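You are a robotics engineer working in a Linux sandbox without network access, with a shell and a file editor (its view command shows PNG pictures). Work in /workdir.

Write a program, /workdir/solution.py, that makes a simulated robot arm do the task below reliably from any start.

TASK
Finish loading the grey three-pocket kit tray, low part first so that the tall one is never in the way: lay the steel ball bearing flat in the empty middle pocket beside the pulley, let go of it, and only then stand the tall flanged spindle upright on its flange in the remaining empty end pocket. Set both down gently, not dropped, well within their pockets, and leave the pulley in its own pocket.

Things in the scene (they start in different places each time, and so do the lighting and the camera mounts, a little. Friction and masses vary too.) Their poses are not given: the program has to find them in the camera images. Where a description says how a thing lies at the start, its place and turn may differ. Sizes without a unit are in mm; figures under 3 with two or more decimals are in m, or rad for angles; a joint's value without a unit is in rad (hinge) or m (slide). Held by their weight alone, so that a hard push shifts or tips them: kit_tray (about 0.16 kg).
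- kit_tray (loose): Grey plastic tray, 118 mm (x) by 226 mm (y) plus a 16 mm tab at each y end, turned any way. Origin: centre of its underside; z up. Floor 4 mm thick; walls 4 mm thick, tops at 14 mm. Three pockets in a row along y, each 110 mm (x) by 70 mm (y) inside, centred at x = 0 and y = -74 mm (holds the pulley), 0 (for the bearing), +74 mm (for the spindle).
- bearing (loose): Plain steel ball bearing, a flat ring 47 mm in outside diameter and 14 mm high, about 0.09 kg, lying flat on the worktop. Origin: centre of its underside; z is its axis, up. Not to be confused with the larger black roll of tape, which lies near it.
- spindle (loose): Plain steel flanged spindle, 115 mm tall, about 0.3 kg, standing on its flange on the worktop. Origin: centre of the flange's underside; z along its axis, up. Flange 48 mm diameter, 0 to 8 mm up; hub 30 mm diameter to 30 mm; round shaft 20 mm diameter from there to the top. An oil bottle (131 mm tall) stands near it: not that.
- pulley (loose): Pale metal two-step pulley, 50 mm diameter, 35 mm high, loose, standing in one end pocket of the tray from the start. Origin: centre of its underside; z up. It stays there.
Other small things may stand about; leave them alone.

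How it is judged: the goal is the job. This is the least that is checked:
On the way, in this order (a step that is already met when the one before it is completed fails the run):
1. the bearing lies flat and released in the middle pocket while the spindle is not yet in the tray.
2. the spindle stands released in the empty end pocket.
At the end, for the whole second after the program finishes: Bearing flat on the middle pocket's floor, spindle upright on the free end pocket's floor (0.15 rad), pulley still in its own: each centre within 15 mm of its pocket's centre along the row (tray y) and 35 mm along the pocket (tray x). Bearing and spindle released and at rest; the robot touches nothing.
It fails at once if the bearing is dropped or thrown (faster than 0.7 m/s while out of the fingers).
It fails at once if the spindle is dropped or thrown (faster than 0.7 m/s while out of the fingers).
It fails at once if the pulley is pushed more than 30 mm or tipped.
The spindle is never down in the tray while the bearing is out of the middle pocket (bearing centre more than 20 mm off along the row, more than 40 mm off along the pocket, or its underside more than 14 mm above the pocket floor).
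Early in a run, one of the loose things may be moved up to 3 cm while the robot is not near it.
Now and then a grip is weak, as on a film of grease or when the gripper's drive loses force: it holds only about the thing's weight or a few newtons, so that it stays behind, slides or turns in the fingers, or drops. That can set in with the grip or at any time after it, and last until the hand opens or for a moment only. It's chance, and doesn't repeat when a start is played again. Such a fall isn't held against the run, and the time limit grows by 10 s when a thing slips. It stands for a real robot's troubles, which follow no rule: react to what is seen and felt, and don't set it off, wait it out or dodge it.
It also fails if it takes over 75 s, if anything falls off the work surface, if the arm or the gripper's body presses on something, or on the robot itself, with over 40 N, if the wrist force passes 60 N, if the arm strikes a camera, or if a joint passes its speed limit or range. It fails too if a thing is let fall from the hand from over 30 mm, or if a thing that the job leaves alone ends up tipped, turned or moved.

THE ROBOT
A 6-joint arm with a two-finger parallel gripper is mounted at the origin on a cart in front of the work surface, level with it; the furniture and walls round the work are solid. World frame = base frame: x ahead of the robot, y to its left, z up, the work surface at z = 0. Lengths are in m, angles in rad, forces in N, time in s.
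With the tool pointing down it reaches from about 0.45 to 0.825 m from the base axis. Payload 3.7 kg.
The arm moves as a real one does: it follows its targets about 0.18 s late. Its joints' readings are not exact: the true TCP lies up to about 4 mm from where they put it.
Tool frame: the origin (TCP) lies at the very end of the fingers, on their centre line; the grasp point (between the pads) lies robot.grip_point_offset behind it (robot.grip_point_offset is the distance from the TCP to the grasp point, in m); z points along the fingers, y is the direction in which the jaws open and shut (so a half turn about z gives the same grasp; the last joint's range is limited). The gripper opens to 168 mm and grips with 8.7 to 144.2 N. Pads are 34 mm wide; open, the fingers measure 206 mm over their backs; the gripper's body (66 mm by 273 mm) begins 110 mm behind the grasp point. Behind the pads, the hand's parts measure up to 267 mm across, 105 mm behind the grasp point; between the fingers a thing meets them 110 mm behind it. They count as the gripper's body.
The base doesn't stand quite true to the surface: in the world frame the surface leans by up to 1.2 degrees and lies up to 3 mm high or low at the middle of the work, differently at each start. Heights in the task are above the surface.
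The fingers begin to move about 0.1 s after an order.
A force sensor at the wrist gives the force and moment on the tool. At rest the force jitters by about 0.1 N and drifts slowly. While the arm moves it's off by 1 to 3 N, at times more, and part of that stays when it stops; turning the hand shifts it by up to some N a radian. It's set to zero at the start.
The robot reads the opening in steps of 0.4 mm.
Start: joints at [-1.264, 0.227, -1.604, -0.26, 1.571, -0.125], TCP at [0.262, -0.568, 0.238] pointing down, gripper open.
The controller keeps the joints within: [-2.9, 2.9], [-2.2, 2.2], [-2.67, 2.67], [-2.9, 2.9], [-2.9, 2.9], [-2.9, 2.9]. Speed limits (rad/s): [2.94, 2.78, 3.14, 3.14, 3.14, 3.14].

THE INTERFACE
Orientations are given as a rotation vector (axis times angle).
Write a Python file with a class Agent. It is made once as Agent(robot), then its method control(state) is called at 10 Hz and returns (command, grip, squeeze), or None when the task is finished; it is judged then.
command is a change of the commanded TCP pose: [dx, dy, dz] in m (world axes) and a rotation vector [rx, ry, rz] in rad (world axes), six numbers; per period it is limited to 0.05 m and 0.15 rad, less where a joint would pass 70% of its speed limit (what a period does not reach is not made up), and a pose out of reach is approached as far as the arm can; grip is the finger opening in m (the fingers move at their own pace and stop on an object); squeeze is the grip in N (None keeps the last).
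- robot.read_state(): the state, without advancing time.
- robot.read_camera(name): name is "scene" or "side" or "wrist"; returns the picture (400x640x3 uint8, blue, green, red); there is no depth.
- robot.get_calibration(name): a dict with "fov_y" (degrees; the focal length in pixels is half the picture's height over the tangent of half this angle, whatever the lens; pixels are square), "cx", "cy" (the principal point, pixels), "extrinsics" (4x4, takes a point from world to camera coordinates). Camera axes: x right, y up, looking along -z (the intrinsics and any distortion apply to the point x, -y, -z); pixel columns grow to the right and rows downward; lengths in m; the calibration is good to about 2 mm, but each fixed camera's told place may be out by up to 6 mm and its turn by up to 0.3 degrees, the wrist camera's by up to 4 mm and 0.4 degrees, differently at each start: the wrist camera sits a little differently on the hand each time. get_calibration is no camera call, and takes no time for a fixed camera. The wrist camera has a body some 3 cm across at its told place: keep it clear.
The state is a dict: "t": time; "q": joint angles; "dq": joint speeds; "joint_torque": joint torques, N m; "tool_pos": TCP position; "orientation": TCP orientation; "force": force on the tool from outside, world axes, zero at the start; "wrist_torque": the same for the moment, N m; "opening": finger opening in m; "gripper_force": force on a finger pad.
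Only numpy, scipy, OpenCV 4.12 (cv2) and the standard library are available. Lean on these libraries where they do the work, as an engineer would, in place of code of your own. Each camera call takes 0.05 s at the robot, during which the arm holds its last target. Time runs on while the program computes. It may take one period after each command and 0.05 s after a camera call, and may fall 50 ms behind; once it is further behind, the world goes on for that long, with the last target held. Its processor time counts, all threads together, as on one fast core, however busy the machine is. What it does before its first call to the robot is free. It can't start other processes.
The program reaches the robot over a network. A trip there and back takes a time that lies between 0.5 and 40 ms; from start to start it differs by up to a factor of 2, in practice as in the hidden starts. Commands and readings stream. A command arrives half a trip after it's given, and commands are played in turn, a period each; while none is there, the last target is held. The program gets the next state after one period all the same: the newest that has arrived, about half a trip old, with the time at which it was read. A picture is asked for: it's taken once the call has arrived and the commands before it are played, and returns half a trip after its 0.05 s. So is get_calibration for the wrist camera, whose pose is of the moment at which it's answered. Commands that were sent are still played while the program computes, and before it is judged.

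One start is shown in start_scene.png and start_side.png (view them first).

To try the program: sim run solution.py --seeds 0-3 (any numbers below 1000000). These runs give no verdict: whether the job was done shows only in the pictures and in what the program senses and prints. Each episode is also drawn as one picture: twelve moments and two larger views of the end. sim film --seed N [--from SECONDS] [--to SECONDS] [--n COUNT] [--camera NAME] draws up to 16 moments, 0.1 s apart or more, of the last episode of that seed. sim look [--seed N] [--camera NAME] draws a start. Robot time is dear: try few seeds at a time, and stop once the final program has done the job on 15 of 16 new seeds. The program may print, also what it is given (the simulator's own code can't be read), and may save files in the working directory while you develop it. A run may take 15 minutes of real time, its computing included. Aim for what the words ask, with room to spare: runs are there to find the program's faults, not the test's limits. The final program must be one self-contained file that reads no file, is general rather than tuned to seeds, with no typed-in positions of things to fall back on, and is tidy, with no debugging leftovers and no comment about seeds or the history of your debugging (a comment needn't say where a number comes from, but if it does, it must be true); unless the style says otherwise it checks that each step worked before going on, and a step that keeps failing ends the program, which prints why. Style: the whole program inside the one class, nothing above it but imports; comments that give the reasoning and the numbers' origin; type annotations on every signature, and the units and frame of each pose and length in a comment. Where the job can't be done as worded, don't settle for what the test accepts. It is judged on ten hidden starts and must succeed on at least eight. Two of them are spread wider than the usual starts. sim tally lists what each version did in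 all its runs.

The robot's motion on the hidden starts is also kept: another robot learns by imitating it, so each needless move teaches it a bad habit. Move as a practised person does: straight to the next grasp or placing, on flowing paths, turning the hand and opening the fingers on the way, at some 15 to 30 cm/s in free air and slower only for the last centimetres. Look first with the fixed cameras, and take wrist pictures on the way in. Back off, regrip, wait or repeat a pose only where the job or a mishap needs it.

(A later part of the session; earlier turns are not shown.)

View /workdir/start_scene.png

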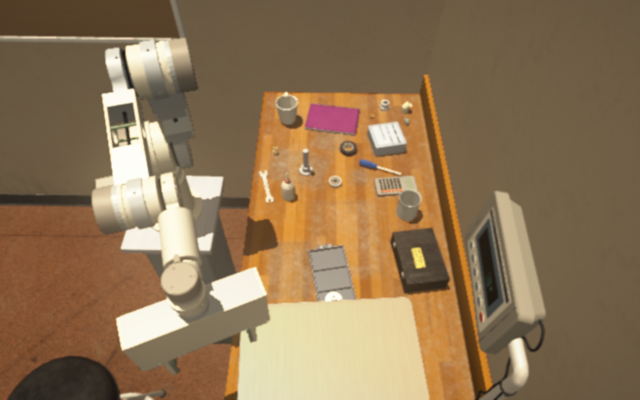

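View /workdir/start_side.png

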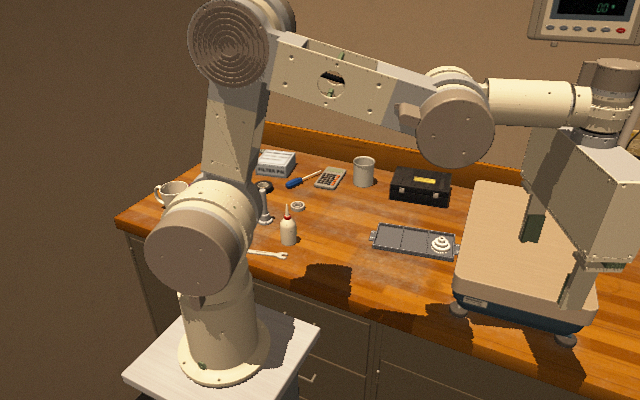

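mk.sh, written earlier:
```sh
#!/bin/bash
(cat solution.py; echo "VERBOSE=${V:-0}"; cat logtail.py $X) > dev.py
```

```bash
cd /workdir; wc solution.py; cat solution.py | head -420
```

```bash
cd /workdir; sed -n '421,800p' solution.py
```

```bash
cd /workdir; sed -n '801,1300p' solution.py; cat mk.sh logtail.py
```

```text
  927  7181 58501 solution.py
from collections import deque
from collections.abc import Generator
from itertools import product
from types import SimpleNamespace
from typing import Any

import cv2
import numpy as np
from scipy.interpolate import BSpline
from scipy.ndimage import map_coordinates
from scipy.optimize import least_squares, minimize
from scipy.spatial.transform import Rotation, Slerp


class Agent:
    """Loads the kit tray: the bearing into the middle pocket, then the spindle into the free end pocket.

    The fixed cameras find the things and map the clutter. Wrist pictures taken on the way in then fix each
    thing to a millimetre or two, by matching its known outline to the edges between steel or grey plastic
    and the orange worktop. The job is written as generators that yield one order per control period.

    Units and frames, wherever a comment does not say otherwise: m, rad, N and s, in the world frame.
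    A "pose" is [x, y, z, yaw] in the world frame. A thing's pose is that of its origin, the centre of its
    underside; the hand's is that of the TCP, fingers down, yaw being the heading of the tool's x axis.
    A pose's "own frame" has its origin there, x along the yaw and z up; the hand's jaws open along its y.
    """

    Order = tuple[list[float], float, float]  # TCP step (m, rad, world axes), opening (m), squeeze (N)
    Steps = Generator[Order, None, None]

    class Mishap(Exception):
        """A step did not work; the message says why."""

    PERIOD = 0.1  # s, the control period
    TRIES = 5  # per part

    # From the task's drawings (m): the tray's floor and pocket pitch in its own frame, the parts' heights.
    FLOOR, PITCH = 0.004, 0.074
    POCKET = {"bearing": 0.0, "spindle": PITCH}
    TOP = {"bearing": 0.014, "spindle": 0.115}

    # TCP above the part's underside (m). The low bearing needs the fingertips near the worktop, yet never on
    # it, where moving jaws wedge and the force leaps; joint friction stops the arm some 2 mm higher than told.
    # The spindle is held deep, 15 mm above its hub, so that it can slide a long way before it falls.
    GRIP_HEIGHT = {"bearing": 0.0025, "spindle": 0.045}
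    # Finger openings (m). To take a part: 10 mm or more of room at each side. In the tray: little
    # enough for the 19 mm thick fingers to stay well inside the 110 mm pocket.
    OPEN = {"bearing": 0.068, "spindle": 0.056}
    RELEASE = {"bearing": 0.056, "spindle": 0.040}
    # Openings (m) that mean "held": the 47 mm ring and the 20 mm shaft, less the give of the pads.
    HELD = {"bearing": (0.042, 0.050), "spindle": (0.015, 0.023)}
    # Squeeze (N): firm for carrying; light for setting down, where the part sliding in the pads caps the push.
    FIRM, LIGHT = 50.0, 10.0

    SPEED, ARRIVAL_SPEED = 0.30, 0.016  # m/s, in free air and at the end of a path
    ACCEL, TURN_RATE = 0.7, 1.2  # m/s^2 and rad/s
    COAST = 0.75  # of its lag that the hand runs on when stopped early: a harder stop would shake a weak grip
    MARGIN = 0.028  # m, the room that routes try to keep round everything

    # The clutter map covers all of the bench in reach: corner (world x, y), cell and layer sizes (m), cell counts.
    MAP_CORNER, MAP_CELL, MAP_LAYER, MAP_SHAPE = np.array([0.15, -0.75]), 0.005, 0.01, (160, 280)

    def __init__(self, robot: Any) -> None:
        cv2.setNumThreads(1)  # all threads count as processor time
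        self.robot = robot
        self.state = robot.read_state()
        # Each model is a list of convex solids, given by their corners (m, the thing's own frame). Sizes are the
        # task's, except for these, estimated from pictures: the tray's tabs, the height at which its rim is seen
        # (matched to touch-downs), the bearing's dark seal ring, the pulley's lowest step and the bottle's body.
        self.solids = {
            "tray": [self._box(0.059, -0.113, 0.113, 0, 0.012), self._box(0.025, -0.129, 0.129, 0.006, 0.009)],
            "bearing": [self._drum(0.0235, 0, 0.014)],
            "seal": [self._drum(0.0154, 0.014, 0.014)],
            "spindle": [self._drum(0.024, 0, 0.008), self._drum(0.015, 0.008, 0.03), self._drum(0.01, 0.03, 0.115)],
            "flange and shaft": [self._drum(0.024, 0.008, 0.008), self._drum(0.01, 0.03, 0.115)],
            "pulley": [self._drum(0.025, 0, 0.012)],
            "bottle": [self._drum(0.02, 0, 0.075)],
        }
        # Tool frame (m) to wrist picture (pixels); the arm is at rest, so calibration and state belong together.
        self.lens = self._camera_matrix("wrist") @ self._tool_frame(self.state["tool_pos"], self.state["orientation"])
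        self.pose: dict[str, np.ndarray] = {}  # the things' poses as last seen
        self.surface = 0.0  # m, world z of the worktop where the parts stand
        self.pulley_vote = 0.0  # evidence so far that the pulley is at the tray's -y end
        self.clutter = np.empty(0)  # see _map_clutter
        self.home = self.target = self._hand()  # the start pose, and the hand pose last commanded
        self.velocity, self.speed = np.zeros(3), 0.0  # m/s, of the target: in world axes, and along the path
        self.path = self.arc = self.limit = np.empty(0)  # see _follow
        self.left, self.extra = 0.0, 0.0  # m of path still to go; s of it to be made up in the next period
        self.grip, self.squeeze = self.state["opening"], self.FIRM
        self.held: str | None = None
        self.hang = np.zeros(3)  # m, the held part's origin in the hand's own frame
        self.loads: deque[float] = deque(maxlen=15)  # N, the latest upward forces on the hand
        self.steps = self._job()

    def control(self, state: dict[str, Any]) -> Order | None:
        self.state = state
        self.loads.append(state["force"][2])
        return next(self.steps, None)

    # ---------------------------------------------------------------------------------------------- the job

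    def _job(self) -> Steps:
        try:
            self._survey()
            self._align_wrist_camera()
            for part in ("bearing", "spindle"):
                yield from self._load(part)
            print("Done: both parts were seen in their pockets.")
        except self.Mishap as why:
            print(f"Stopped: {why}.")

    def _load(self, part: str) -> Steps:
        """Get one part into its pocket, taking it up again from wherever a mishap leaves it."""
        for attempt in range(self.TRIES):
            try:
                if attempt and not self.held:
                    yield from self._find_again(part)
                    if self._in_pocket(part):
                        yield from self._rise(self.pose[part][2] + self.TOP[part] + 0.025)
                        return
                if not self.held:
                    yield from self._pick(part)
                yield from self._place(part)
                yield from self._verify(part)
                return
            except self.Mishap as why:
                print(f"At {self.state['t']:.1f} s {why}.")
                yield from self._break_off(part)
        raise self.Mishap(f"{self.TRIES} tries did not get the {part} into its pocket")

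    def _pick(self, part: str) -> Steps:
        hand = self._hand()
        grasp = self._grasp_pose(part, self.target[3])
        if (np.hypot(*(hand - grasp)[:2]) < 0.01 and hand[2] < self.pose[part][2] + self.TOP[part] + 0.03
                and self._crowding(grasp[None], self._opening(part), self._obstacles(part, 0.0))[0] < 1):
            # After a slip the open fingers are still round the part, or just over it.
            self._follow(np.linspace(self.target, grasp, 20))
            while self.left > 0:
                yield self._advance()
                self._guard()
        else:
            yield from self._approach(part)
        # The last 3 mm take two periods, so that a fingertip grazing the worktop does so slowly.
        yield self._order(self.target - [0, 0, 0.0015, 0])
        self._guard()
        if part == "bearing":  # near and slow, this look gives the best height
            self._track(self._wrist_view(), part, 0.008)
        self.grip, self.squeeze = 0.0, self.FIRM
        yield self._order(self._grasp_pose(part, self.target[3]) - [0, 0, 0.003, 0])
        yield from self._await_fingers()
        if not self._gripped(part):
            raise self.Mishap(f"the fingers missed the {part}")
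        self.held = part
        self.hang = self._to_local(self._hand(), self.pose[part][:3]) * [1, 0, 1]  # the jaws centre it in y

    def _approach(self, part: str) -> Steps:
        """Fly to just over the grasp, correcting the route from wrist pictures."""
        def plan(lift: float) -> dict[str, np.ndarray]:
            self._route(self._grasp_pose(part, self._grasp_yaw(part)), lift, descent, self._opening(part))
            return {name: pose.copy() for name, pose in self.pose.items()}

        descent = self.TOP[part] - self.GRIP_HEIGHT[part] + 0.022  # m, straight down from 25 mm over its top
        # Leave a pocket straight up; if the part is right beside the fingers, first rise over its top.
        beside = np.hypot(*(self.target - self.pose[part])[:2]) < 0.07
        clear = self.pose[part][2] + self.TOP[part] + 0.01 if beside else self.surface + 0.025
        planned = plan(max(clear - self.target[2], 0.0))
        fixed, since_picture, hovered = False, 0, 0
        while self.left > 0:
            self.grip = self._opening(part)
            hovering = not fixed and self.left < descent + 0.03
            since_picture, hovered = since_picture + 1, hovered + hovering
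            if hovered > 6:
                raise self.Mishap(f"the {part} was not where it had been seen")
            moved = max(np.hypot(*(self.pose[name] - planned[name])[:2]) for name in planned)
            passing = part == "bearing" and np.hypot(*(self._hand() - self.pose["tray"])[:2]) < 0.1
            if moved > 0.016 and self.left > 0.12:  # more than the fixed cameras' error: something was shifted
                planned = plan(0.0)
            elif not fixed and (self.left < 0.3 or passing) and since_picture >= (1 if hovering else 3):
                since_picture = 0
                view = yield from self._glance(descent)
                seen = [name for name in dict.fromkeys(("tray", part, "spindle")) if self._track(view, name)]
                # Early in the run a thing may be shifted until the hand is near, so only a close look is final.
                distance = np.linalg.norm(view.hand[:3] - self.pose[part][:3] - [0, 0, self.TOP[part]])
                fixed = part in seen and distance < (0.10 if part == "bearing" else 0.17)
                goal = self._grasp_pose(part, self.path[-1, 3])
                if self.left <= 0.12 and np.hypot(*(goal - self.path[-1])[:2]) > 0.008:
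                    # Too late to bend the path without a finger catching the part: move over it first.
                    self.velocity = np.zeros(3)
                    planned = plan(0.0)
                else:
                    self._bend(goal)
            yield self._advance(0.0 if fixed else descent)
            self._guard()

    def _place(self, part: str) -> Steps:
        """Carry the held part to its pocket, watching the grip and the tray, and set it down."""
        def goal() -> np.ndarray:
            return self._set_down_pose(self._pocket(self.POCKET[part]), self._tray_yaw(yaw))

        yaw = self._tray_yaw(self.target[3])
        descent = 0.018  # m, straight down from 8 mm over the walls
        self._route(goal(), 0.010, descent, self.state["opening"])
        # The tray may have been shifted since the first fly-over; by the spindle's turn it was just seen.
        fixed, since_picture, hovered, weak = part == "spindle", 0, 0, False
        while self.left > descent or (self.left > 0 and not self._touched(self._pocket(0)[2])):
            self._check_grip(part)
            since_picture, hovered = since_picture + 1, hovered + (not fixed and self.left < descent + 0.02)
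            if hovered > 8:
                raise self.Mishap("the tray was not where it had been seen")
            # A sliding spindle shows only in pictures, so it is watched all the way; a lost bearing is felt.
            slide = 0.0
            if since_picture >= 2 and self.left > 0.017 and (part == "spindle" or self.left < 0.2):
                since_picture = 0
                view = yield from self._glance(0.0 if fixed else descent)
                slide = self._measure_hang(view)
                fixed |= self._track(view, "tray")
                if np.hypot(*(goal() - self.path[-1])[:2]) > 0.012:  # it was shifted, and its pulley with it
                    self.velocity *= self.left > 0.12
                    self._route(goal(), 0.0, descent, self.state["opening"])
                else:
                    self._bend(goal())
            weak |= slide > 0 or (self.squeeze == self.FIRM and self.state["gripper_force"] < self.FIRM / 2)
            if weak and self._free_below():
                yield from self._put_down(part)
                raise self.Mishap(f"the grip on the {part} was weak, so it was put down for a new one")
            if slide > 0 and self.left > descent:  # nowhere to put it down: lift it clear again
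                yield from self._halt(self.COAST)
                self._route(goal(), slide, descent, self.state["opening"])
            if fixed and self.left < descent:
                self.squeeze = self.LIGHT
            yield self._advance(0.0 if fixed else descent)
            self._guard()
        yield from self._set_down(part, self._pocket(0)[2])

    def _set_down(self, part: str, floor: float) -> Steps:
        """Creep down until the part is felt to stand on the floor at world z (m), then let go."""
        self.squeeze = self.LIGHT
        # m/s. Under the bearing the fingertips are only some 3 mm from the floor, so it goes slower.
        creep = 0.008 if part == "bearing" else 0.014
        # A weak grip may be too soft to feel; 8 mm past the expected floor, the part is down in any case.
        while not self._touched(floor) and self._carried(self.target)[2] > floor - 0.008:
            self._check_grip(part)
            yield self._order(self.target - [0, 0, creep * self.PERIOD, 0])
            if np.linalg.norm(self.state["force"]) > 15:  # N; firmly down, whatever the force was before
                break
        self.pose[part] = np.append(self._carried(self._hand()), 0.0)
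        self.held, self.grip = None, self.RELEASE[part]
        yield self._order(np.r_[self.target[:2], self._hand()[2] + 0.0005, self.target[3]])  # stop pressing
        yield from self._await_fingers()

    def _verify(self, part: str) -> Steps:
        if part == "spindle":
            yield from self._rise(self.pose[part][2] + self.TOP[part] + 0.025)
        view = self._wrist_view()
        self._track(view, "tray")
        if not (self._track(view, part) and self._in_pocket(part)):
            raise self.Mishap(f"the {part} was not seen sitting in its pocket")

    # ---------------------------------------------------------------------------------------------- mishaps

    def _guard(self) -> None:
        if np.linalg.norm(self.state["force"]) > 25:  # N: over a set-down's push, well under the limits
            raise self.Mishap("the hand met something")

    def _gripped(self, part: str) -> bool:
        return self.HELD[part][0] < self.state["opening"] < self.HELD[part][1]

    def _check_grip(self, part: str) -> None:
        if not self._gripped(part):
            raise self.Mishap(f"the {part} slipped out of the fingers")

    def _touched(self, floor: float) -> bool:
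        """Whether the held part is felt on the floor at world z (m). The moving arm's force is off by up to
        3 N, so it takes 5 N, and only counts near the floor: a false touch must not become a drop."""
        return self.state["force"][2] - np.median(self.loads) > 5 and self._carried(self._hand())[2] < floor + 0.012

    def _free_below(self) -> bool:
        """Whether the held part could be put on bare worktop where the hand would come to a stop."""
        stop = self._hand() + self.COAST * (self.target - self._hand())
        spot = self._set_down_pose(np.append(self._carried(stop)[:2], self.surface), stop[3])
        crowding = self._crowding(spot[None], self.OPEN[self.held], self._obstacles(self.held, 0.0))[0]
        grounded = self._carried(self._hand())[2] < self.surface + 0.006
        return not self._over_tray(spot) and (crowding < 0.5 or grounded)

    def _put_down(self, part: str) -> Steps:
        yield from self._halt(self.COAST)
        spot = self._set_down_pose(np.append(self._carried(self.target)[:2], self.surface), self.target[3])
        self._follow(np.linspace(self.target, spot, 20))
        while self.left > 0 and not self._touched(self.surface):
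            self._check_grip(part)
            if self.left < 0.02:
                self.squeeze = self.LIGHT
            yield self._advance()
            self._guard()
        yield from self._set_down(part, self.surface)

    def _break_off(self, part: str) -> Steps:
        """Stop and come off any contact. A part that is still held stays held; otherwise the fingers open."""
        if self.held and not self._gripped(part):
            self.pose[part] = np.r_[self._hand()[:2], self.surface, 0.0]  # it fell about here
            self.held = None
        pressing = np.linalg.norm(self.state["force"]) > 15  # N
        if not self.held and not pressing:
            self.grip = self._opening(part)
        self.squeeze = self.FIRM
        yield from self._halt(0.0 if pressing or self.velocity[2] < 0 else self.COAST)
        if pressing or self.held:
            yield from self._rise(self.target[2] + 0.03)
        if not self.held:
            self.grip = self._opening(part)
            yield from self._await_fingers()

    def _find_again(self, part: str) -> Steps:
        """Look from where the hand is, then from higher up, and last with the arm out of the scene camera's way."""
        for height, reach in ((self.target[2], 0.05), (0.17, 0.2)):  # m: world z of the TCP, radius searched
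            yield from self._rise(height)
            view = self._wrist_view()
            self._track(view, "tray")
            if self._track(view, part, reach):
                return
        if np.linalg.norm(self.target - self.home) > 0.01:
            self._route(self.home, 0.0, 0.0, self.grip)
            while self.left > 0:
                yield self._advance()
                self._guard()
        # It may have toppled or rolled away, so only a match better than any of the clutter's (1.9) will do.
        self.pose[part] = self._search([self._fixed_view("scene")], part, self._free_spots(part), np.zeros(1), 0.005, 1.95)

    # ---------------------------------------------------------------------------------------------- where to go

    def _pocket(self, along: float) -> np.ndarray:
        """World position (m) of the point on the tray's floor at y = along (m, tray frame)."""
        return self._to_world(self.pose["tray"], np.array([0, along, self.FLOOR]))

    def _over_tray(self, pose: np.ndarray) -> bool:
        return bool(np.all(np.abs(self._to_local(self.pose["tray"], pose[:3])[:2]) < [0.059, 0.113]))

    def _in_pocket(self, part: str) -> bool:
        # m, tray frame: inside the walls with a little to spare, and on the floor, not on a 10 mm wall.
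        offset = self._to_local(self.pose["tray"], self.pose[part][:3]) - [0, self.POCKET[part], self.FLOOR]
        return bool(np.all(np.abs(offset) < [0.028, 0.012, 0.007]))

    def _carried(self, hand: np.ndarray) -> np.ndarray:
        """World position (m) of the held part's origin with the hand at this pose."""
        return hand[:3] + self._attitude(hand).apply(self.hang)

    def _grasp_pose(self, part: str, yaw: float) -> np.ndarray:
        """Hand pose 3 mm over the grasp, from where _pick sinks onto it."""
        x, y, z, _ = self.pose[part]
        if self._over_tray(self.pose[part]):  # propped on a wall, a ring is tilted and seems higher than it is
            z = np.clip(z - self._pocket(0)[2], 0.0, 0.002) + self._pocket(0)[2]
        return np.array([x, y, z + self.GRIP_HEIGHT[part] + 0.003, yaw])

    def _opening(self, part: str) -> float:
        """The finger opening (m) for taking a part where it is now."""
        return (self.RELEASE if self._over_tray(self.pose[part]) else self.OPEN)[part]

    def _set_down_pose(self, spot: np.ndarray, yaw: float) -> np.ndarray:
        """Hand pose that puts the held part on a spot (m, world). Lag and joint friction leave the arm a few mm
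        short of it, which _set_down creeps."""
        hand = np.append(spot - self.hang, yaw)
        for _ in range(3):  # the hand's lean depends on where it is
            hand[:3] += spot - self._carried(hand)
        return hand

    def _tray_yaw(self, near: float) -> float:
        """The hand yaw closest to `near` with the jaws along the pockets' long side, where the fingers fit."""
        x, y, _, turn = self.pose["tray"]
        yaws = turn + np.pi / 2 + np.pi * np.arange(-4, 4)
        yaws = yaws[np.abs(yaws - np.arctan2(y, x)) < 2.2]  # keeps the last joint well inside its 2.9 rad
        return float(yaws[np.abs(yaws - near).argmin()])

    def _grasp_yaw(self, part: str) -> float:
        """Both parts are round, so take the hand yaw that keeps clear of the neighbours with the least turning."""
        x, y = self.pose[part][:2]
        yaws = np.arctan2(y, x) + np.arange(-2.2, 2.2, 0.04)
        poses = np.array([self._grasp_pose(part, yaw) for yaw in yaws])
        # Turning with the part in hand counts for more than turning on the way to it.
        turning = np.abs(yaws - self.target[3]) + 1.5 * np.abs(yaws - [self._tray_yaw(yaw) for yaw in yaws])
        return float(yaws[(turning + 8 * self._crowding(poses, self._opening(part), self._obstacles(part, 0.0))).argmin()])

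    # ---------------------------------------------------------------------------------------------- motion

    @staticmethod
    def _attitude(hand: np.ndarray) -> Rotation:
        """The rotation from the hand's own frame to the world: its yaw, and a lean if it is very near the base.

        The arm's sizes (m) were fitted to its joint readings. With the elbow just short of its stop, an upright
        hand's TCP lies 0.158 from a point 0.230 ahead of the base axis and 0.078 aside, level with the base.
        Nearer than that, pointing the fingers inwards moves the wrist, 0.314 higher up, back into reach.
        """
        radius = np.hypot(*hand[:2])
        nearest = np.hypot(0.078, 0.230 + np.sqrt(max(0.158**2 - hand[2] ** 2, 0.0)))
        lean = max(nearest - radius, 0.0) / 0.314 * np.array([-hand[1], hand[0], 0]) / radius
        return Rotation.from_rotvec(lean) * Rotation.from_rotvec([0, 0, hand[3]])

    def _order(self, target: np.ndarray) -> Order:
        """The order that moves the commanded hand pose to `target`, within the limits of one period."""
        step = target - self.target
        step /= max(1.0, np.linalg.norm(step[:3]) / 0.048, abs(step[3]) / 0.14)
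        turn = self._attitude(self.target + step) * self._attitude(self.target).inv()
        self.target, self.velocity = self.target + step, step[:3] / self.PERIOD
        if not step.any():
            self.speed = 0.0
        return [*step[:3], *turn.as_rotvec()], self.grip, self.squeeze

    def _halt(self, coast: float) -> Steps:
        """Stop, letting the lagging hand run on for this share of its way to the target."""
        hand = self._hand()
        yield self._order(hand + coast * (self.target - hand))
        self.velocity, self.speed = np.zeros(3), 0.0

    def _await_fingers(self) -> Steps:
        """Hold still until the fingers have reached their opening or have stopped on something."""
        for tick in range(15):
            before = self.state["opening"]
            if abs(before - self.grip) < 0.002:
                return
            yield self._order(self.target)
            if self.grip == 0 and self.state["gripper_force"] > self.FIRM / 2:
```

```text
                return
            if tick > 1 and abs(self.state["opening"] - before) < 0.001:  # they start 0.1 s after the order
                return

    def _rise(self, height: float) -> Steps:
        """Go straight up to world z = height (m), unless already there."""
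        if height > self.target[2]:
            self._follow(np.linspace(self.target, np.r_[self.target[:2], height, self.target[3]], 30))
            while self.left > 0:
                yield self._advance()

    def _pace(self, paths: np.ndarray) -> tuple[np.ndarray, np.ndarray, np.ndarray]:
        """For each step of paths of hand poses: its length (m; a fast turn counts as travel), its curvature (1/m)
        and the speed (m/s) allowed, a smooth minimum of SPEED and sqrt(ACCEL / curvature)."""
        step = np.diff(paths, axis=-2)
        travel = np.linalg.norm(step[..., :3], axis=-1) + 1e-9
        length = np.maximum(travel, np.abs(step[..., 3]) * self.SPEED / self.TURN_RATE)
        curvature = np.linalg.norm(np.gradient(step[..., :3] / travel[..., None], axis=-2), axis=-1) / length
        return length, curvature, (self.SPEED**-4 + (curvature / self.ACCEL) ** 2) ** -0.25

    def _follow(self, path: np.ndarray) -> None:
        """Take up a path of hand poses: note the distance (m) to each and the speed (m/s) allowed there."""
        length, _, limit = self._pace(path)
        self.path, self.arc = path, np.r_[0, np.cumsum(length)]
        self.left = self.arc[-1]
        # v^2 = v_next^2 + 2 a s, so as to be ready for every slower stretch ahead; brake at 60 % of ACCEL.
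        braking = 2 * 0.6 * self.ACCEL * self.arc
        bound = np.append(limit, self.ARRIVAL_SPEED) ** 2 + braking
        self.limit = np.sqrt(np.minimum.accumulate(bound[::-1])[::-1] - braking)

    def _advance(self, short: float = 0.0) -> Order:
        """One period along the path, stopping `short` (m) before its end if that is given."""
        dt, self.extra = (self.PERIOD + self.extra) / 20, 0.0
        for _ in range(20):
            self.speed = min(self.speed + self.ACCEL * dt, np.interp(self.arc[-1] - self.left, self.arc, self.limit))
            if short:
                self.speed = min(self.speed, np.sqrt(2 * self.ACCEL * max(self.left - short, 0.0)))
            self.left = max(self.left - self.speed * dt, 0.0)
        return self._order(np.array([np.interp(self.arc[-1] - self.left, self.arc, axis) for axis in self.path.T]))

    def _glance(self, short: float) -> Generator[Order, None, SimpleNamespace]:
        """A period along the path (see _advance), then a wrist view. The target stands still for some 0.06 s
        during a picture; half of that is made up before it and half after, which keeps the arm's speed even."""
        self.extra += 0.03
        yield self._advance(short)
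        self._guard()
        self.extra = 0.03
        return self._wrist_view()

    def _bend(self, goal: np.ndarray) -> None:
        """Ease the rest of the path over to a corrected goal pose, leaving its last stretch straight."""
        share = np.clip((self.arc - self.arc[-1] + self.left) / (0.7 * self.left + 1e-9), 0, 1)
        self.path = self.path + np.outer(share**2 * (3 - 2 * share), goal - self.path[-1])

    def _route(self, goal: np.ndarray, lift: float, descent: float, opening: float) -> None:
        """Plan a path to a hand pose: `lift` (m) straight up, one spline, `descent` (m) straight down.

        The spline's shape is 11 numbers (m): how far it keeps its first heading, how far above its end it is
        already heading down, and three control points (world). The best of a few arches is then refined.
        """
        def paths(shapes: np.ndarray) -> np.ndarray:
            points = np.empty((len(shapes), 7, 3))
            points[:, 0], points[:, 1] = start, start + shapes[:, :1] * heading
            points[:, 2:5] = shapes[:, 2:].reshape(-1, 3, 3)
            points[:, 5], points[:, 6] = end + shapes[:, 1:2] * up, end
            return np.dstack([basis @ points, np.broadcast_to(yaws, (len(shapes), len(yaws)))])

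        def costs(shapes: np.ndarray) -> np.ndarray:
            # In seconds: the time taken, a charge for sharp bends, 100 s per m spent with no room to spare and,
            # since a part that slips should not fall far, 0.2 s per m for each cm that it is carried higher.
            poses = paths(shapes)
            poses = np.hstack([poses, poses[:, -1:] - [0, 0, 0.002, 0]])  # the join to the descent is a bend too
            length, curvature, limit = self._pace(poses)
            radius = np.hypot(poses[..., 0], poses[..., 1])
            stretch = np.maximum(nearest - radius, radius - farthest).clip(0) / self.MARGIN
            height = poses[..., 2] + (self.hang[2] if self.held else 0) - self.surface
            risk = 100 * (self._crowding(poses, opening, obstacles) + stretch**2 + (1 - height / self.MARGIN).clip(0) ** 2)
            risk += 20 * height if self.held else 0
            return (length * (1 / limit + stiffness * curvature**2 + (risk[:, 1:] + risk[:, :-1]) / 2)).sum(1)

        def cost_and_slope(centimetres: np.ndarray) -> tuple[float, np.ndarray]:
            values = costs((centimetres + 0.02 * np.eye(12, 11, -1)) / 100)  # all differences in one batch
            return values[0], (values[1:] - values[0]) / 0.02

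        up = np.array([0.0, 0.0, 1.0])
        start, end = self.target[:3] + lift * up, goal[:3] + descent * up
        heading = up if lift else self.velocity if np.linalg.norm(self.velocity) > 0.05 else end - start
        heading = heading / (np.linalg.norm(heading) + 1e-9)
        radii = np.hypot(*start[:2]), np.hypot(*end[:2])
        nearest, farthest = min(0.45, *radii), max(0.80, *radii)  # m from the base axis: the arm's easy reach
        obstacles = self._obstacles(self.held, 0.02)
        t = np.linspace(0, 1, 45)
        basis = BSpline.design_matrix(t, np.r_[0, 0, 0, 0, np.linspace(0, 1, 4), 1, 1, 1, 1], 4).toarray()
        share = np.minimum(t / 0.9, 1.0)  # the turn is over a little before the descent
        yaws = self.target[3] + (goal[3] - self.target[3]) * share**2 * (3 - 2 * share)

        aside = np.cross(up, end - start)
        ease = np.clip(0.15 * np.linalg.norm(aside), 0.004, 0.03)  # m, the size of the rounded corners
        stiffness = (1.5 if self.held else 3.0) * ease**2  # s m; tighter corners keep a carried part low
        arches = []
        for rise, side, inset in product((0.0, 0.03, 0.06, 0.09, 0.13, 0.18), (0, -0.15, 0.15, -0.35, 0.35), (0.05, 0.2)):
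            via = start + np.outer([inset, 0.5, 1 - inset], end - start) + np.outer([0.7, 1.2, 0.7], side * aside)
            arches.append(np.r_[ease + rise / 3, ease + rise / 3, (via + rise * up).ravel()])
        first = arches[costs(np.array(arches)).argmin()]
        best = minimize(cost_and_slope, 100 * first, jac=True, method="L-BFGS-B",
                        bounds=[(50 * ease, 20)] * 2 + [(None, None)] * 9, options={"maxfun": 32}).x
        curve = paths(best[None] / 100)[0]
        self._follow(np.vstack([np.linspace(self.target, curve[0], 4 if lift else 0, endpoint=False), curve,
                                np.linspace(curve[-1], goal, 15 if descent else 1)[1:]]))

    # ---------------------------------------------------------------------------------------------- obstacles

    def _map_clutter(self, views: list[SimpleNamespace]) -> None:
        """Map everything that has no model. A cell is taken as filled up to the height at which the scene or the
        side camera sees bare wood through it, so heights err on the tall side. self.clutter[layer, i, j] is the
        room (m) round a disc of 12 mm radius, a fingertip's half, at that height over the worktop."""
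        masks = []
        for view in views:
            # Blue and green over red, 65 % of the way from this picture's wood to its tray: past the worn patches.
            tint = view.colour[..., :2] / view.colour[..., 2:]
            bench = np.insert(self._grid(0.02), 2, 0, axis=1)
            floor = self._to_world(self.pose["tray"], self._drum(0.04, 0.004, 0.014))
            wood = np.nanpercentile(self._sample(tint, self._project(view, bench)), 25, axis=0)
            grey = np.nanmedian(self._sample(tint, self._project(view, floor)), axis=0)
            masks.append(np.float32((tint > wood + 0.65 * (grey - wood)).any(2)))
        scene, side = masks
        for name, pose in self.pose.items():  # these may move, so _obstacles deals with them
            for solid in self.solids[name] + ([self._drum(0.012, 0.075, 0.131)] if name == "bottle" else []):
                hull = self._hull(views[0], self._to_world(pose, solid))
                cv2.polylines(cv2.fillConvexPoly(scene, hull, 0), [hull], True, 0, 4)
        # Drop specks; and widen the side view's shapes by 4 pixels, as the cameras disagree by up to a centimetre.
        masks = [cv2.morphologyEx(scene, cv2.MORPH_OPEN, np.ones((2, 2))), cv2.dilate(side, np.ones((9, 9)))]
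        cells = np.indices(self.MAP_SHAPE).transpose(1, 2, 0) * self.MAP_CELL + self.MAP_CORNER
        filled = np.ones(self.MAP_SHAPE, bool)
        self.clutter = np.full((18, *self.MAP_SHAPE), 0.1, np.float32)
        for layer in range(1, 14):  # up to 0.13 m: the tallest, the bench scale, was triangulated at 0.12 m
            points = np.insert(cells, 2, (layer - 0.5) * self.MAP_LAYER, axis=2)
            for view, mask in zip(views, masks):
                filled &= ~(self._sample(mask, self._project(view, points)) < 0.5)
            beside = (cv2.distanceTransform(np.uint8(~filled), cv2.DIST_L2, 5).clip(0, 100) * self.MAP_CELL - 0.012).clip(0)
            for level in range(0 if layer == 1 else layer, layer + 4):
                room = np.hypot(beside, np.float32(max(level - layer, 0) * self.MAP_LAYER))
                np.minimum(self.clutter[level], room, out=self.clutter[level])

    def _obstacles(self, without: str | None, doubt: float) -> np.ndarray:
        """The modelled things, bar one, as rows [x0, y0, x1, y1, radius, top] (m, world): upright posts and walls.
        The spindle is widened by `doubt` (m), as it may have been shifted out of sight."""
        posts = {"bottle": ((0.02, 0.09), (0.01, 0.131)), "bearing": ((0.0235, 0.014),),
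                 "spindle": ((0.024 + doubt, 0.03), (0.01 + doubt, 0.115))}  # radius and height, m
        rows = [[*self.pose[name][:2], *self.pose[name][:2], radius, self.pose[name][2] + height]
                for name in posts if name != without for radius, height in posts[name]]
        # The pulley, 25 mm in radius and 35 mm high, may stand off-centre in its pocket.
        a, b = self._to_world(self.pose["tray"], np.array([[x, -self.PITCH, self.FLOOR + 0.035] for x in (-0.02, 0.02)]))
        rows.append([*a[:2], *b[:2], 0.03, a[2]])
        walls = [((x, -0.111), (x, 0.111)) for x in (-0.057, 0.057)]  # centre lines, m, tray frame
        walls += [((-0.057, y), (0.057, y)) for y in (-0.111, -0.037, 0.037, 0.111)]
        for wall in walls:
            a, b = self._to_world(self.pose["tray"], np.insert(wall, 2, 0.014, axis=1))
            rows.append([*a[:2], *b[:2], 0.002, a[2]])
        return np.array(rows)

    def _crowding(self, poses: np.ndarray, opening: float, obstacles: np.ndarray) -> np.ndarray:
        """For each hand pose: 0 with MARGIN of room round the hand and its load, 1 or more when something touches.
        The hand is a set of upright discs; points in the plane are complex numbers, world x + iy (m)."""
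        def discs(offsets: list[tuple[float, float]]) -> np.ndarray:  # offsets: m, the hand's own frame
            return poses[..., :1] + 1j * poses[..., 1:2] + np.exp(1j * poses[..., 3:]) * (np.array(offsets) @ [1, 1j])

        def penalty(room: np.ndarray) -> np.ndarray:
            return (1 - room / self.MARGIN).clip(0) ** 2

        def near_models(centres: np.ndarray, radius: float, bottom: np.ndarray, rows: np.ndarray) -> np.ndarray:
            first = rows[:, 0] + 1j * rows[:, 1]
            line = rows[:, 2] + 1j * rows[:, 3] - first + 1e-6
            along = (centres[..., None] - first) / line
            beside = np.abs(along - along.real.clip(0, 1)) * np.abs(line) - rows[:, 4] - radius
            above = (bottom[..., None] - rows[:, 5])[..., None, :]
            room = np.hypot(beside.clip(0), above.clip(0)) + np.maximum(beside, above).clip(None, 0)
            return penalty(room).max(-1).sum(-1)

        def near_clutter(centres: np.ndarray, bottom: np.ndarray) -> np.ndarray:
            index = np.broadcast_arrays((bottom[..., None] - self.surface) / self.MAP_LAYER,
                                        (centres.real - self.MAP_CORNER[0]) / self.MAP_CELL,
                                        (centres.imag - self.MAP_CORNER[1]) / self.MAP_CELL)
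            return penalty(map_coordinates(self.clutter, index, order=1, mode="nearest")).sum(-1)

        # Fingers 34 by 19 mm; a body 66 by 273 mm from 116 mm over the TCP, which only the tall things reach.
        z = poses[..., 2]
        fingers = discs([(x, side * (opening / 2 + 0.01)) for x in (-0.008, 0.008) for side in (-1, 1)])
        body = discs([(0.0, y) for y in np.linspace(-0.105, 0.105, 7)])
        cost = near_models(fingers, 0.012, z, obstacles) + 0.75 * near_clutter(fingers, z)
        cost += near_models(body, 0.038, z + 0.116, obstacles[obstacles[:, 5] > 0.1])
        if self.held:  # either part is 24 mm in radius at its underside
            rim = discs([(-0.012, 0.0), (0.012, 0.0), (0.0, -0.012), (0.0, 0.012)])
            cost += 2 * near_models(discs([(0.0, 0.0)]), 0.024, z + self.hang[2], obstacles)
            cost += 0.75 * near_clutter(rim, z + self.hang[2])
        return cost

    # ---------------------------------------------------------------------------------------------- finding things

    def _survey(self) -> None:
        """Find everything with the fixed cameras. The scale can hide part of the tray from the scene camera, so
        both look for it; the arm often hides the small things from the side camera."""
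        views = [self._fixed_view("scene"), self._fixed_view("side")]
        self.pose["tray"] = self._search(views, "tray", self._grid(0.012), np.arange(18) * np.pi / 18, 0.012)
        self._vote_pulley(views)
        for name in ("spindle", "bottle", "bearing"):  # the bearing last: the others' feet look much like it
            self.pose[name] = self._search(views[:1], name, self._free_spots(name), np.zeros(1), 0.005)
        self._map_clutter(views)

    @staticmethod
    def _grid(step: float) -> np.ndarray:
        """World x, y (m), `step` (m) apart, of all the bench from 0.35 to 0.86 m from the base axis."""
        spots = np.mgrid[0.28:0.86:step, -0.55:0.6:step].reshape(2, -1).T
        return spots[np.abs(np.hypot(*spots.T) - 0.605) < 0.255]

    def _free_spots(self, sought: str) -> np.ndarray:
        """A 5 mm grid of the bench (m, world x, y) without the places of the other things found so far."""
        spots = self._grid(0.005)
        for name in self.pose.keys() - {sought}:
            extent = [0.07, 0.125] if name == "tray" else [0.035, 0.035]  # m, the thing's own frame
            spots = spots[(np.abs(self._to_local(self.pose[name], np.insert(spots, 2, 0, axis=1))[:, :2]) > extent).any(1)]
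        return spots

    def _search(self, views: list[SimpleNamespace], name: str, spots: np.ndarray, yaws: np.ndarray, blur: float,
                least: float = 1.0) -> np.ndarray:
        """The pose, among these spots (m, world x, y) and yaws, that suits a model best. The four likeliest at a
        tolerance of `blur` (m) are fitted closely. Being bluer than the wood tells steel and grey from black."""
        middle, here = spots.mean(0), np.zeros((1, 2))
        scores = np.array([self._scores(views, name, np.r_[middle, 0, yaw], spots - middle, blur) for yaw in yaws])
        merits, poses = [], []
        for _ in range(4):
            turn, spot = np.unravel_index(scores.argmax(), scores.shape)
            scores[:, np.hypot(*(spots - spots[spot]).T) < 5 * blur] = -1
            fits = [self._fit(view, name, np.r_[spots[spot], 0, yaws[turn]], 0.0003, 1.5 * blur) for view in views]
            poses.append(np.mean([pose for pose, _ in fits], axis=0))
            merits.append(np.mean([match + self._scores([view], name, pose, here, 0.004)[0]
                                   + 0.5 * self._scores([view], name, pose, here, 0.005, "blue")[0]
                                   for view, (pose, match) in zip(views, fits)]))
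        if max(merits) < least:  # a perfect outline earns 2.5
            raise self.Mishap(f"the {name} was not to be seen")
        return poses[int(np.argmax(merits))]

    def _vote_pulley(self, views: list[SimpleNamespace]) -> None:
        """Keep the tray's yaw such that its -y end is the one with the pale disc of the pulley in it."""
        play = np.mgrid[-0.03:0.031:0.003, -0.012:0.013:0.003, 0:1].reshape(3, -1).T  # m, tray frame
        play = self._to_world(self.pose["tray"] * [0, 0, 0, 1], play)
        ends = np.array([self._scores(views, "pulley", np.append(self._pocket(along), 0), play, 0.005, "light").max()
                         for along in (-self.PITCH, self.PITCH)])
        # An empty or hidden pocket scores up to about 0.65, the pulley 0.8 or more: only the excess counts.
        self.pulley_vote += np.logaddexp(0, 20 * (ends - 0.7)) @ [1, -1]
        if self.pulley_vote < 0:
            self.pulley_vote *= -1
            self.pose["tray"][3] = (self.pose["tray"][3] + np.pi) % (2 * np.pi)

    def _align_wrist_camera(self) -> None:
        """Take the mount's error of up to 4 mm out of self.lens, by finding the open fingers in the picture."""
        # The hand's own frame, m. Finger and grooved pad were measured in wrist pictures; their outline is put
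        # 2 mm over the TCP to match the height at which the fingertips were found to touch the worktop.
        inner = self.state["opening"] / 2 - 0.0004
        half_pad = ((0.0, 0.006), (0.0113, 0.0), (0.0159, 0.0), (0.0159, 0.009), (0.0, 0.009))
        self.solids["fingers"] = [self._box(0.017, side * (inner + 0.009), side * (inner + 0.019), 0.002, 0.095) for side in (-1, 1)]
        self.solids["fingers"] += [np.array([[half * x, side * (inner + y), z] for x, y in half_pad for z in (0.002, 0.07)])
                                   for side in (-1, 1) for half in (-1, 1)]
        flip = np.diag([1.0, -1.0, -1.0, 1.0])  # between that frame and the tool frame
        view = self._view(self.robot.read_camera("wrist"), self.lens @ flip)
        view.colour[294:] = np.nan  # the gripper's body fills the rows below
        shifts = np.mgrid[-0.007:0.0071:0.001, -0.007:0.0071:0.001, -0.007:0.0071:0.002].reshape(3, -1).T
        shift = shifts[self._scores([view], "fingers", np.zeros(4), shifts, 0.0012, "colour").argmax()]
        seen, match = self._fit(view, "fingers", np.append(shift, 0), 0.01, 0.003, "colour")
        if match < 0.25:  # half of their outline is behind the body anyway
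            print("The fingers were not made out; going on with the told camera mount.")
            return
        self.lens = self.lens @ flip @ self._tool_frame(seen[:3], [0, 0, seen[3]]) @ flip

    def _track(self, view: SimpleNamespace, name: str, reach: float = 0.044) -> bool:
        """Update a thing's pose from a wrist view, if it is seen within `reach` (m) of where it was. The default
        covers a 3 cm shift and the fixed cameras' error."""
        pose = self.pose[name].copy()
        step = max(0.002 if name == "bearing" else 0.003, reach / 80)
        shifts = np.mgrid[-reach:reach:step, -reach:reach:step].reshape(2, -1).T
        if name == "spindle":
            if self._over_tray(pose) and self._track_spindle_in_tray(view):
                return True
            pose[2] = self.surface
        # The seal ring shows on any ground and its size gives the bearing's height. The spindle's outline gives a
        # poor height, so it is held to the worktop; the tray's height settles over several views.
        model, blur, z_doubt = {"bearing": ("seal", 0.003, 0.01), "spindle": ("spindle", 0.004, 0.0003),
                                "tray": ("tray", 0.004, 0.001)}[name]
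        scores = self._scores([view], model, pose, shifts, blur)
        if scores.max() < 0.25:
            return False
        pose[:2] += shifts[(scores - 0.5 * np.hypot(*shifts.T)).argmax()]  # of equals, the nearest
        pose, match = self._fit(view, model, pose, z_doubt, 0.005)
        if match < 0.6:
            return False
        self.pose[name] = pose
        if name == "bearing" and not self._over_tray(pose):
            self.surface = pose[2]
        if name == "tray" and self.pulley_vote < 8 and self.held != "spindle":  # 8: two clear sightings
            self._vote_pulley([view])
        return True

    def _track_spindle_in_tray(self, view: SimpleNamespace) -> bool:
        """Steel on grey has only faint edges, of either sign, so look for any edges and only within 12 mm."""
        pose = np.r_[self.pose["spindle"][:2], self._pocket(0)[2], 0.0]
        shifts = np.mgrid[-0.012:0.0121:0.001, -0.012:0.0121:0.001].reshape(2, -1).T
        scores = self._scores([view], "flange and shaft", pose, shifts, 0.002, "colour")
        pose[:2] += shifts[scores.argmax()]
        # The bearing and the pulley are as wide as the flange, and the spindle cannot be where they are.
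        taken = np.array([self.pose["bearing"][:2], self._pocket(-self.PITCH)[:2]])
        if scores.max() < 0.45 or np.hypot(*(taken - pose[:2]).T).min() < 0.035:
            return False
        self.pose["spindle"] = pose
        return True

    def _measure_hang(self, view: SimpleNamespace) -> float:
        """Update where the held part is in the hand; return how far (m) the spindle has slid since the last look."""
        if self.held == "bearing":
            pose, match = self._fit(view, "seal", np.append(self._carried(view.hand), 0), 0.01, 0.005)
            if match > 0.6:
                self.hang = self._to_local(view.hand, pose[:3])
            return 0.0
        # Where the back of the shaft should be, wood shows between the fingers if the shaft has sunk.
        drops = np.arange(0.0, self.TOP["spindle"] + self.hang[2], 0.002)  # m below its top
        line = self.hang + [-0.007, 0, self.TOP["spindle"]] - np.outer(drops, [0, 0, 1])  # m, the hand's own frame
        blue, _, red = self._sample(view.colour, self._project(view, view.hand[:3] + self._attitude(view.hand).apply(line))).T
        slide = drops[blue / red < 0.55].max(initial=0.0)  # steel shows about 0.8, wood 0.3 to 0.5
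        if slide < 0.012:  # less may be the doubt in the spindle's height
            return 0.0
        self.hang[2] -= slide
        return float(slide)

    # ---------------------------------------------------------------------------------------------- outline matching

    def _marks(self, view: SimpleNamespace, name: str, pose: np.ndarray, count: int) -> tuple[np.ndarray, np.ndarray]:
        """Up to `count` points (m, its own frame) along a model's outline in a view, and their outward normals there."""
        hulls = []
        for solid in self.solids[name]:
            pixels = self._project(view, self._to_world(pose, solid))
            order = cv2.convexHull(np.float32(pixels), returnPoints=False)[:, 0]
            loop = np.append(order, order[0])
            edges = np.diff(pixels[loop], axis=0)
            lengths = np.hypot(*edges.T) + 1e-9
            normals = edges[:, ::-1] * [1, -1] / lengths[:, None]
            hulls.append(SimpleNamespace(corners=solid[loop], normals=normals, offsets=(pixels[order] * normals).sum(1),
                                         arc=np.r_[0, np.cumsum(lengths)]))
        spacing = sum(hull.arc[-1] for hull in hulls) / count
        points, outward = [], []
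        for hull in hulls:
            at = np.arange(spacing / 2, hull.arc[-1], spacing)
            points.append(np.column_stack([np.interp(at, hull.arc, axis) for axis in hull.corners.T]))
            outward.append(hull.normals[np.searchsorted(hull.arc, at) - 1])
        points, outward = np.vstack(points), np.vstack(outward)
        beside = self._project(view, self._to_world(pose, points)) + outward
        free = np.all([(beside @ hull.normals.T - hull.offsets).max(1) > 0 for hull in hulls], axis=0)
        return points[free], outward[free]  # without those that lie against another of its solids

    def _evidence(self, view: SimpleNamespace, name: str, pixels: np.ndarray, across: np.ndarray, channel: str) -> np.ndarray:
        """How much each pixel looks like the model's edge, judged `across` (pixels) to either side; 1 is a clear edge."""
        picture = view.light if name == "seal" else getattr(view, channel)
        inside, outside = self._sample(picture, pixels - across), self._sample(picture, pixels + across)
        if name == "seal":  # a line 15 % darker than both its sides
            return (np.minimum(inside, outside) - self._sample(picture, pixels)) / 0.15
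        if channel == "colour":  # any change of 8 %, across the outline and not along it
            along = across[..., ::-1] * np.float32([1, -1])
            sideways = self._sample(picture, pixels - along) - self._sample(picture, pixels + along)
            change = np.linalg.norm(inside - outside, axis=-1) - np.linalg.norm(sideways, axis=-1)
            return change / np.linalg.norm((inside + outside) / 2, axis=-1) / 0.08
        return (inside - outside) / 0.15  # the step from a worn, greyish patch of wood to steel

    def _scores(self, views: list[SimpleNamespace], name: str, pose: np.ndarray, shifts: np.ndarray, blur: float,
                channel: str = "grey") -> np.ndarray:
        """For each shift (m, world x, y and perhaps z) of a pose, the share of the outline found within `blur` (m)."""
        total = np.zeros(len(shifts))
        for view in views:
            points, normals = self._marks(view, name, pose, 44)
            rays = np.float32(self._to_world(pose, points) @ view.matrix[:, :3].T + view.matrix[:, 3])
            rays = rays + np.float32(shifts @ view.matrix[:, :shifts.shape[1]].T)[:, None]
            across = np.float32(normals * blur * self._scale(view, pose))
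            evidence = self._evidence(view, name, rays[..., :2] / rays[..., 2:], across, channel)
```

```text
            total += np.nan_to_num(evidence.clip(-1, 1)).mean(1)
        return total / len(views)

    def _fit(self, view: SimpleNamespace, name: str, guess: np.ndarray, z_doubt: float, blur: float,
             channel: str = "grey") -> tuple[np.ndarray, float]:
        """Fit a model's pose to the edges within `blur` (m) of a guess whose height is good to `z_doubt` (m).
        Returns the pose and the share of the outline that lies within a pixel of an edge."""
        def misfit(trial: np.ndarray) -> np.ndarray:
            off_edge = ((self._project(view, self._to_world(trial, points)) - pixels) * normals).sum(1)
            return np.r_[off_edge, (trial - guess) / [0.02, 0.02, z_doubt, 0.2]]

        pose = guess
        for span in (blur, 0.003):
            points, normals = self._marks(view, name, pose, 200 if name == "fingers" else 90)
            pixels, scale = self._project(view, self._to_world(pose, points)), self._scale(view, pose)
            offsets = np.arange(-np.ceil(span * scale) - 1, np.ceil(span * scale) + 1.1, 0.5)  # pixels
            across = normals[:, None] * (0.003 * scale if name == "seal" else 1.5)  # the seal is some 3 mm wide
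            profile = self._evidence(view, name, pixels[:, None] + offsets[:, None] * normals[:, None], across, channel)
            # The hand usually hides part of the tray; the small things must show nearly whole.
            expected = max(np.isfinite(profile).all(1).sum(), (0.55 if name == "tray" else 0.9) * len(points))
            peak = np.nan_to_num(profile)[:, 1:-1].argmax(1) + 1
            before, at, after = np.take_along_axis(profile, peak[:, None] + [-1, 0, 1], 1).T
            offset = offsets[peak] + 0.25 * (after - before) / np.maximum(2 * at - before - after, 1e-6)  # parabola's tip
            good = (at > 0.5) & (at >= before) & (at >= after)
            points, normals, pixels = points[good], normals[good], (pixels + offset[:, None] * normals)[good]
            result = least_squares(misfit, pose, loss="soft_l1", f_scale=0.5, x_scale=[1, 1, 1, 10], max_nfev=8)
            pose = result.x
        return pose, float((np.abs(result.fun[:-4]) < 1).sum() / expected)

    # ---------------------------------------------------------------------------------------------- pictures

    def _camera_matrix(self, name: str) -> np.ndarray:
        """The 3x4 projection from the world (m) to a camera's pixels."""
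        told = self.robot.get_calibration(name)
        focal = 200 / np.tan(np.radians(told["fov_y"]) / 2)  # the pictures are 400 rows high
        intrinsics = np.array([[focal, 0, told["cx"]], [0, focal, told["cy"]], [0, 0, 1]])
        return intrinsics @ np.diag([1, -1, -1]) @ np.asarray(told["extrinsics"])[:3]

    @staticmethod
    def _view(picture: np.ndarray, matrix: np.ndarray) -> SimpleNamespace:
        """A picture's channels with its projection. "grey", blue over red, is low on wood in light and shade alike."""
        colour = cv2.GaussianBlur(np.float32(picture) + 4, (0, 0), 0.6)  # the 4 calms the ratios in black areas
        blue, green, red = cv2.split(colour)
        return SimpleNamespace(matrix=matrix, colour=colour, grey=np.minimum(blue / red, 1), light=np.log(green), blue=np.log(blue))

    def _fixed_view(self, name: str) -> SimpleNamespace:
        return self._view(self.robot.read_camera(name), self._camera_matrix(name))

    def _wrist_view(self) -> SimpleNamespace:
        """A wrist picture taken on the move, with the hand's pose at that moment and the hand blanked out of "grey"."""
        before = self.robot.read_state()
        picture = self.robot.read_camera("wrist")
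        after = self.robot.read_state()
        # The picture is of the start of the call's 0.05 s, and some 5 ms earlier for its exposure.
        share = np.clip(1 - 0.055 / max(after["t"] - before["t"], 0.05), 0, 1)
        turn = Slerp([0, 1], Rotation.from_rotvec([before["orientation"], after["orientation"]]))(share)
        place = np.average([before["tool_pos"], after["tool_pos"]], axis=0, weights=[1 - share, share])
        tool = self._tool_frame(place, turn.as_rotvec())
        view = self._view(picture, self.lens @ np.linalg.inv(tool))
        view.hand = np.append(place, np.arctan2(tool[1, 0], tool[0, 0]))
        hidden = np.zeros(picture.shape[:2], np.uint8)
        hidden[300:] = 1  # the gripper's body
        half = before["opening"] / 2
        for side in (-1, 1):  # each finger and its slide, with a few mm to spare (m, tool frame)
            for block in (self._box(0.02, side * (half - 0.002), side * (half + 0.023), -0.125, 0.002),
                          self._box(0.022, side * half, side * (half + 0.06), -0.125, -0.1)):
                cv2.fillConvexPoly(hidden, self._hull(view, turn.apply(block) + place), 1)
        view.grey[hidden > 0] = np.nan
        return view

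    @staticmethod
    def _sample(picture: np.ndarray, pixels: np.ndarray) -> np.ndarray:
        """A picture's values at (column, row) positions; NaN outside it."""
        table = np.float32(pixels.reshape(-1, pixels.shape[-2], 2))
        values = cv2.remap(picture, table, None, cv2.INTER_LINEAR, borderValue=(np.nan,) * 3)
        return values.reshape(pixels.shape[:-1] + picture.shape[2:])

    @staticmethod
    def _project(view: SimpleNamespace, points: np.ndarray) -> np.ndarray:
        """World points (m) to pixels (column, row)."""
        rays = points @ view.matrix[:, :3].T + view.matrix[:, 3]
        return rays[..., :2] / np.maximum(rays[..., 2:], 0.01)

    def _hull(self, view: SimpleNamespace, points: np.ndarray) -> np.ndarray:
        """The polygon (whole pixels) round world points (m)."""
        return cv2.convexHull(np.int32(self._project(view, points).round()))

    @staticmethod
    def _scale(view: SimpleNamespace, pose: np.ndarray) -> float:
        """Pixels per m at a pose's distance from the camera."""
        focal = np.linalg.norm(np.cross(view.matrix[1, :3], view.matrix[2, :3]))
        return float(focal / max(view.matrix[2] @ np.append(pose[:3], 1), 0.1))

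    # ---------------------------------------------------------------------------------------------- geometry

    def _hand(self) -> np.ndarray:
        """The hand's pose as read."""
        heading = Rotation.from_rotvec(self.state["orientation"]).apply([1, 0, 0])
        return np.append(self.state["tool_pos"], np.arctan2(heading[1], heading[0]))

    @staticmethod
    def _tool_frame(position: np.ndarray, rotation_vector: np.ndarray | list[float]) -> np.ndarray:
        """The 4x4 matrix of a position (m) and a rotation vector (rad)."""
        frame = np.eye(4)
        frame[:3, :3], frame[:3, 3] = Rotation.from_rotvec(rotation_vector).as_matrix(), position
        return frame

    @staticmethod
    def _to_world(pose: np.ndarray, points: np.ndarray) -> np.ndarray:
        """Points (m) from a pose's own frame to the world."""
        cos, sin = np.cos(pose[3]), np.sin(pose[3])
        return points @ np.array([[cos, sin, 0], [-sin, cos, 0], [0, 0, 1]]) + pose[:3]

    def _to_local(self, pose: np.ndarray, points: np.ndarray) -> np.ndarray:
        """Points (m) from the world to a pose's own frame."""
        return self._to_world(np.array([0, 0, 0, -pose[3]]), points - pose[:3])

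    @staticmethod
    def _drum(radius: float, bottom: float, top: float) -> np.ndarray:
        """Corners (m) of an upright cylinder about the z axis."""
        angles = np.linspace(0, 2 * np.pi, 48, endpoint=False)
        return np.array([[radius * np.cos(a), radius * np.sin(a), z] for z in (bottom, top) for a in angles])

    @staticmethod
    def _box(half_x: float, y0: float, y1: float, bottom: float, top: float) -> np.ndarray:
        """Corners (m) of a box that is symmetric in x."""
        return np.array(list(product((-half_x, half_x), (y0, y1), (bottom, top))))
#!/bin/bash
(cat solution.py; echo "VERBOSE=${V:-0}"; cat logtail.py $X) > dev.py


import pickle, time
Base = Agent
class Sink:
    def __init__(s,f,k): s.f=f; s.k=k
    def append(s,x): pickle.dump((s.k,x),s.f); s.f.flush()
class Tap:
    def __init__(s, r, log): s.r=r; s.log=log; s.grip_point_offset=r.grip_point_offset
    def read_state(s): return s.r.read_state()
    def get_calibration(s,n):
        c=s.r.get_calibration(n); s.log['cal'].append((n,c)); return c
    def read_camera(s,n):
        a=s.r.read_state(); im=s.r.read_camera(n); s.log['pics'].append((n,im,a,s.r.read_state())); return im
class Agent(Base):
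    def __init__(s, robot):
        name='/workdir/L/%d.pkl'%(time.time()*1000); f=open(name,'wb'); print('LOG',name[11:-4]); s.log={k:Sink(f,k) for k in('cal','pics','st','st0')}; s.log['st0'].append(robot.read_state())
        np.set_printoptions(precision=1,suppress=True,linewidth=200)
        super().__init__(Tap(robot,s.log))
    def _track(s,view,name,*a,**k):
        ok=super()._track(view,name,*a,**k)
        if ok and VERBOSE: print('%.1f'%s.state['t'],name,s.pose[name]*1000,'left %.0f'%(s.left*1000))
        return ok
    def control(s,st):
        try: o=super().control(st)
        except Exception:
            import traceback; traceback.print_exc(file=__import__('sys').stdout); o=None
        s.log['st'].append((st,s.target.copy(),s.grip,s.held,s.hang.copy(),{k:v.copy() for k,v in s.pose.items()}))
        if o is None:
            for n in('wrist','scene','side'): s.robot.read_camera(n)
            print('END t=%.1f'%st['t'])
        return o
    def _in_pocket(s,part):
        print(' off',part,(s._to_local(s.pose['tray'],s.pose[part][:3])-[0,s.POCKET[part],s.FLOOR])*1000,'hang',s.hang*1000,'vote %.1f'%s.pulley_vote); return super()._in_pocket(part)
    def _touched(s,floor):
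        t=super()._touched(floor)
        if t: print(' touch %.1f dz %.1f fz %.1f'%(s.state['t'],(s._carried(s._hand())[2]-floor)*1000,s.state['force'][2]))
        return t
    def _scores(s,views,name,*a):
        r=super()._scores(views,name,*a)
        if name=='flange and shaft': print(' in-tray score %.2f'%r.max())
        return r
```

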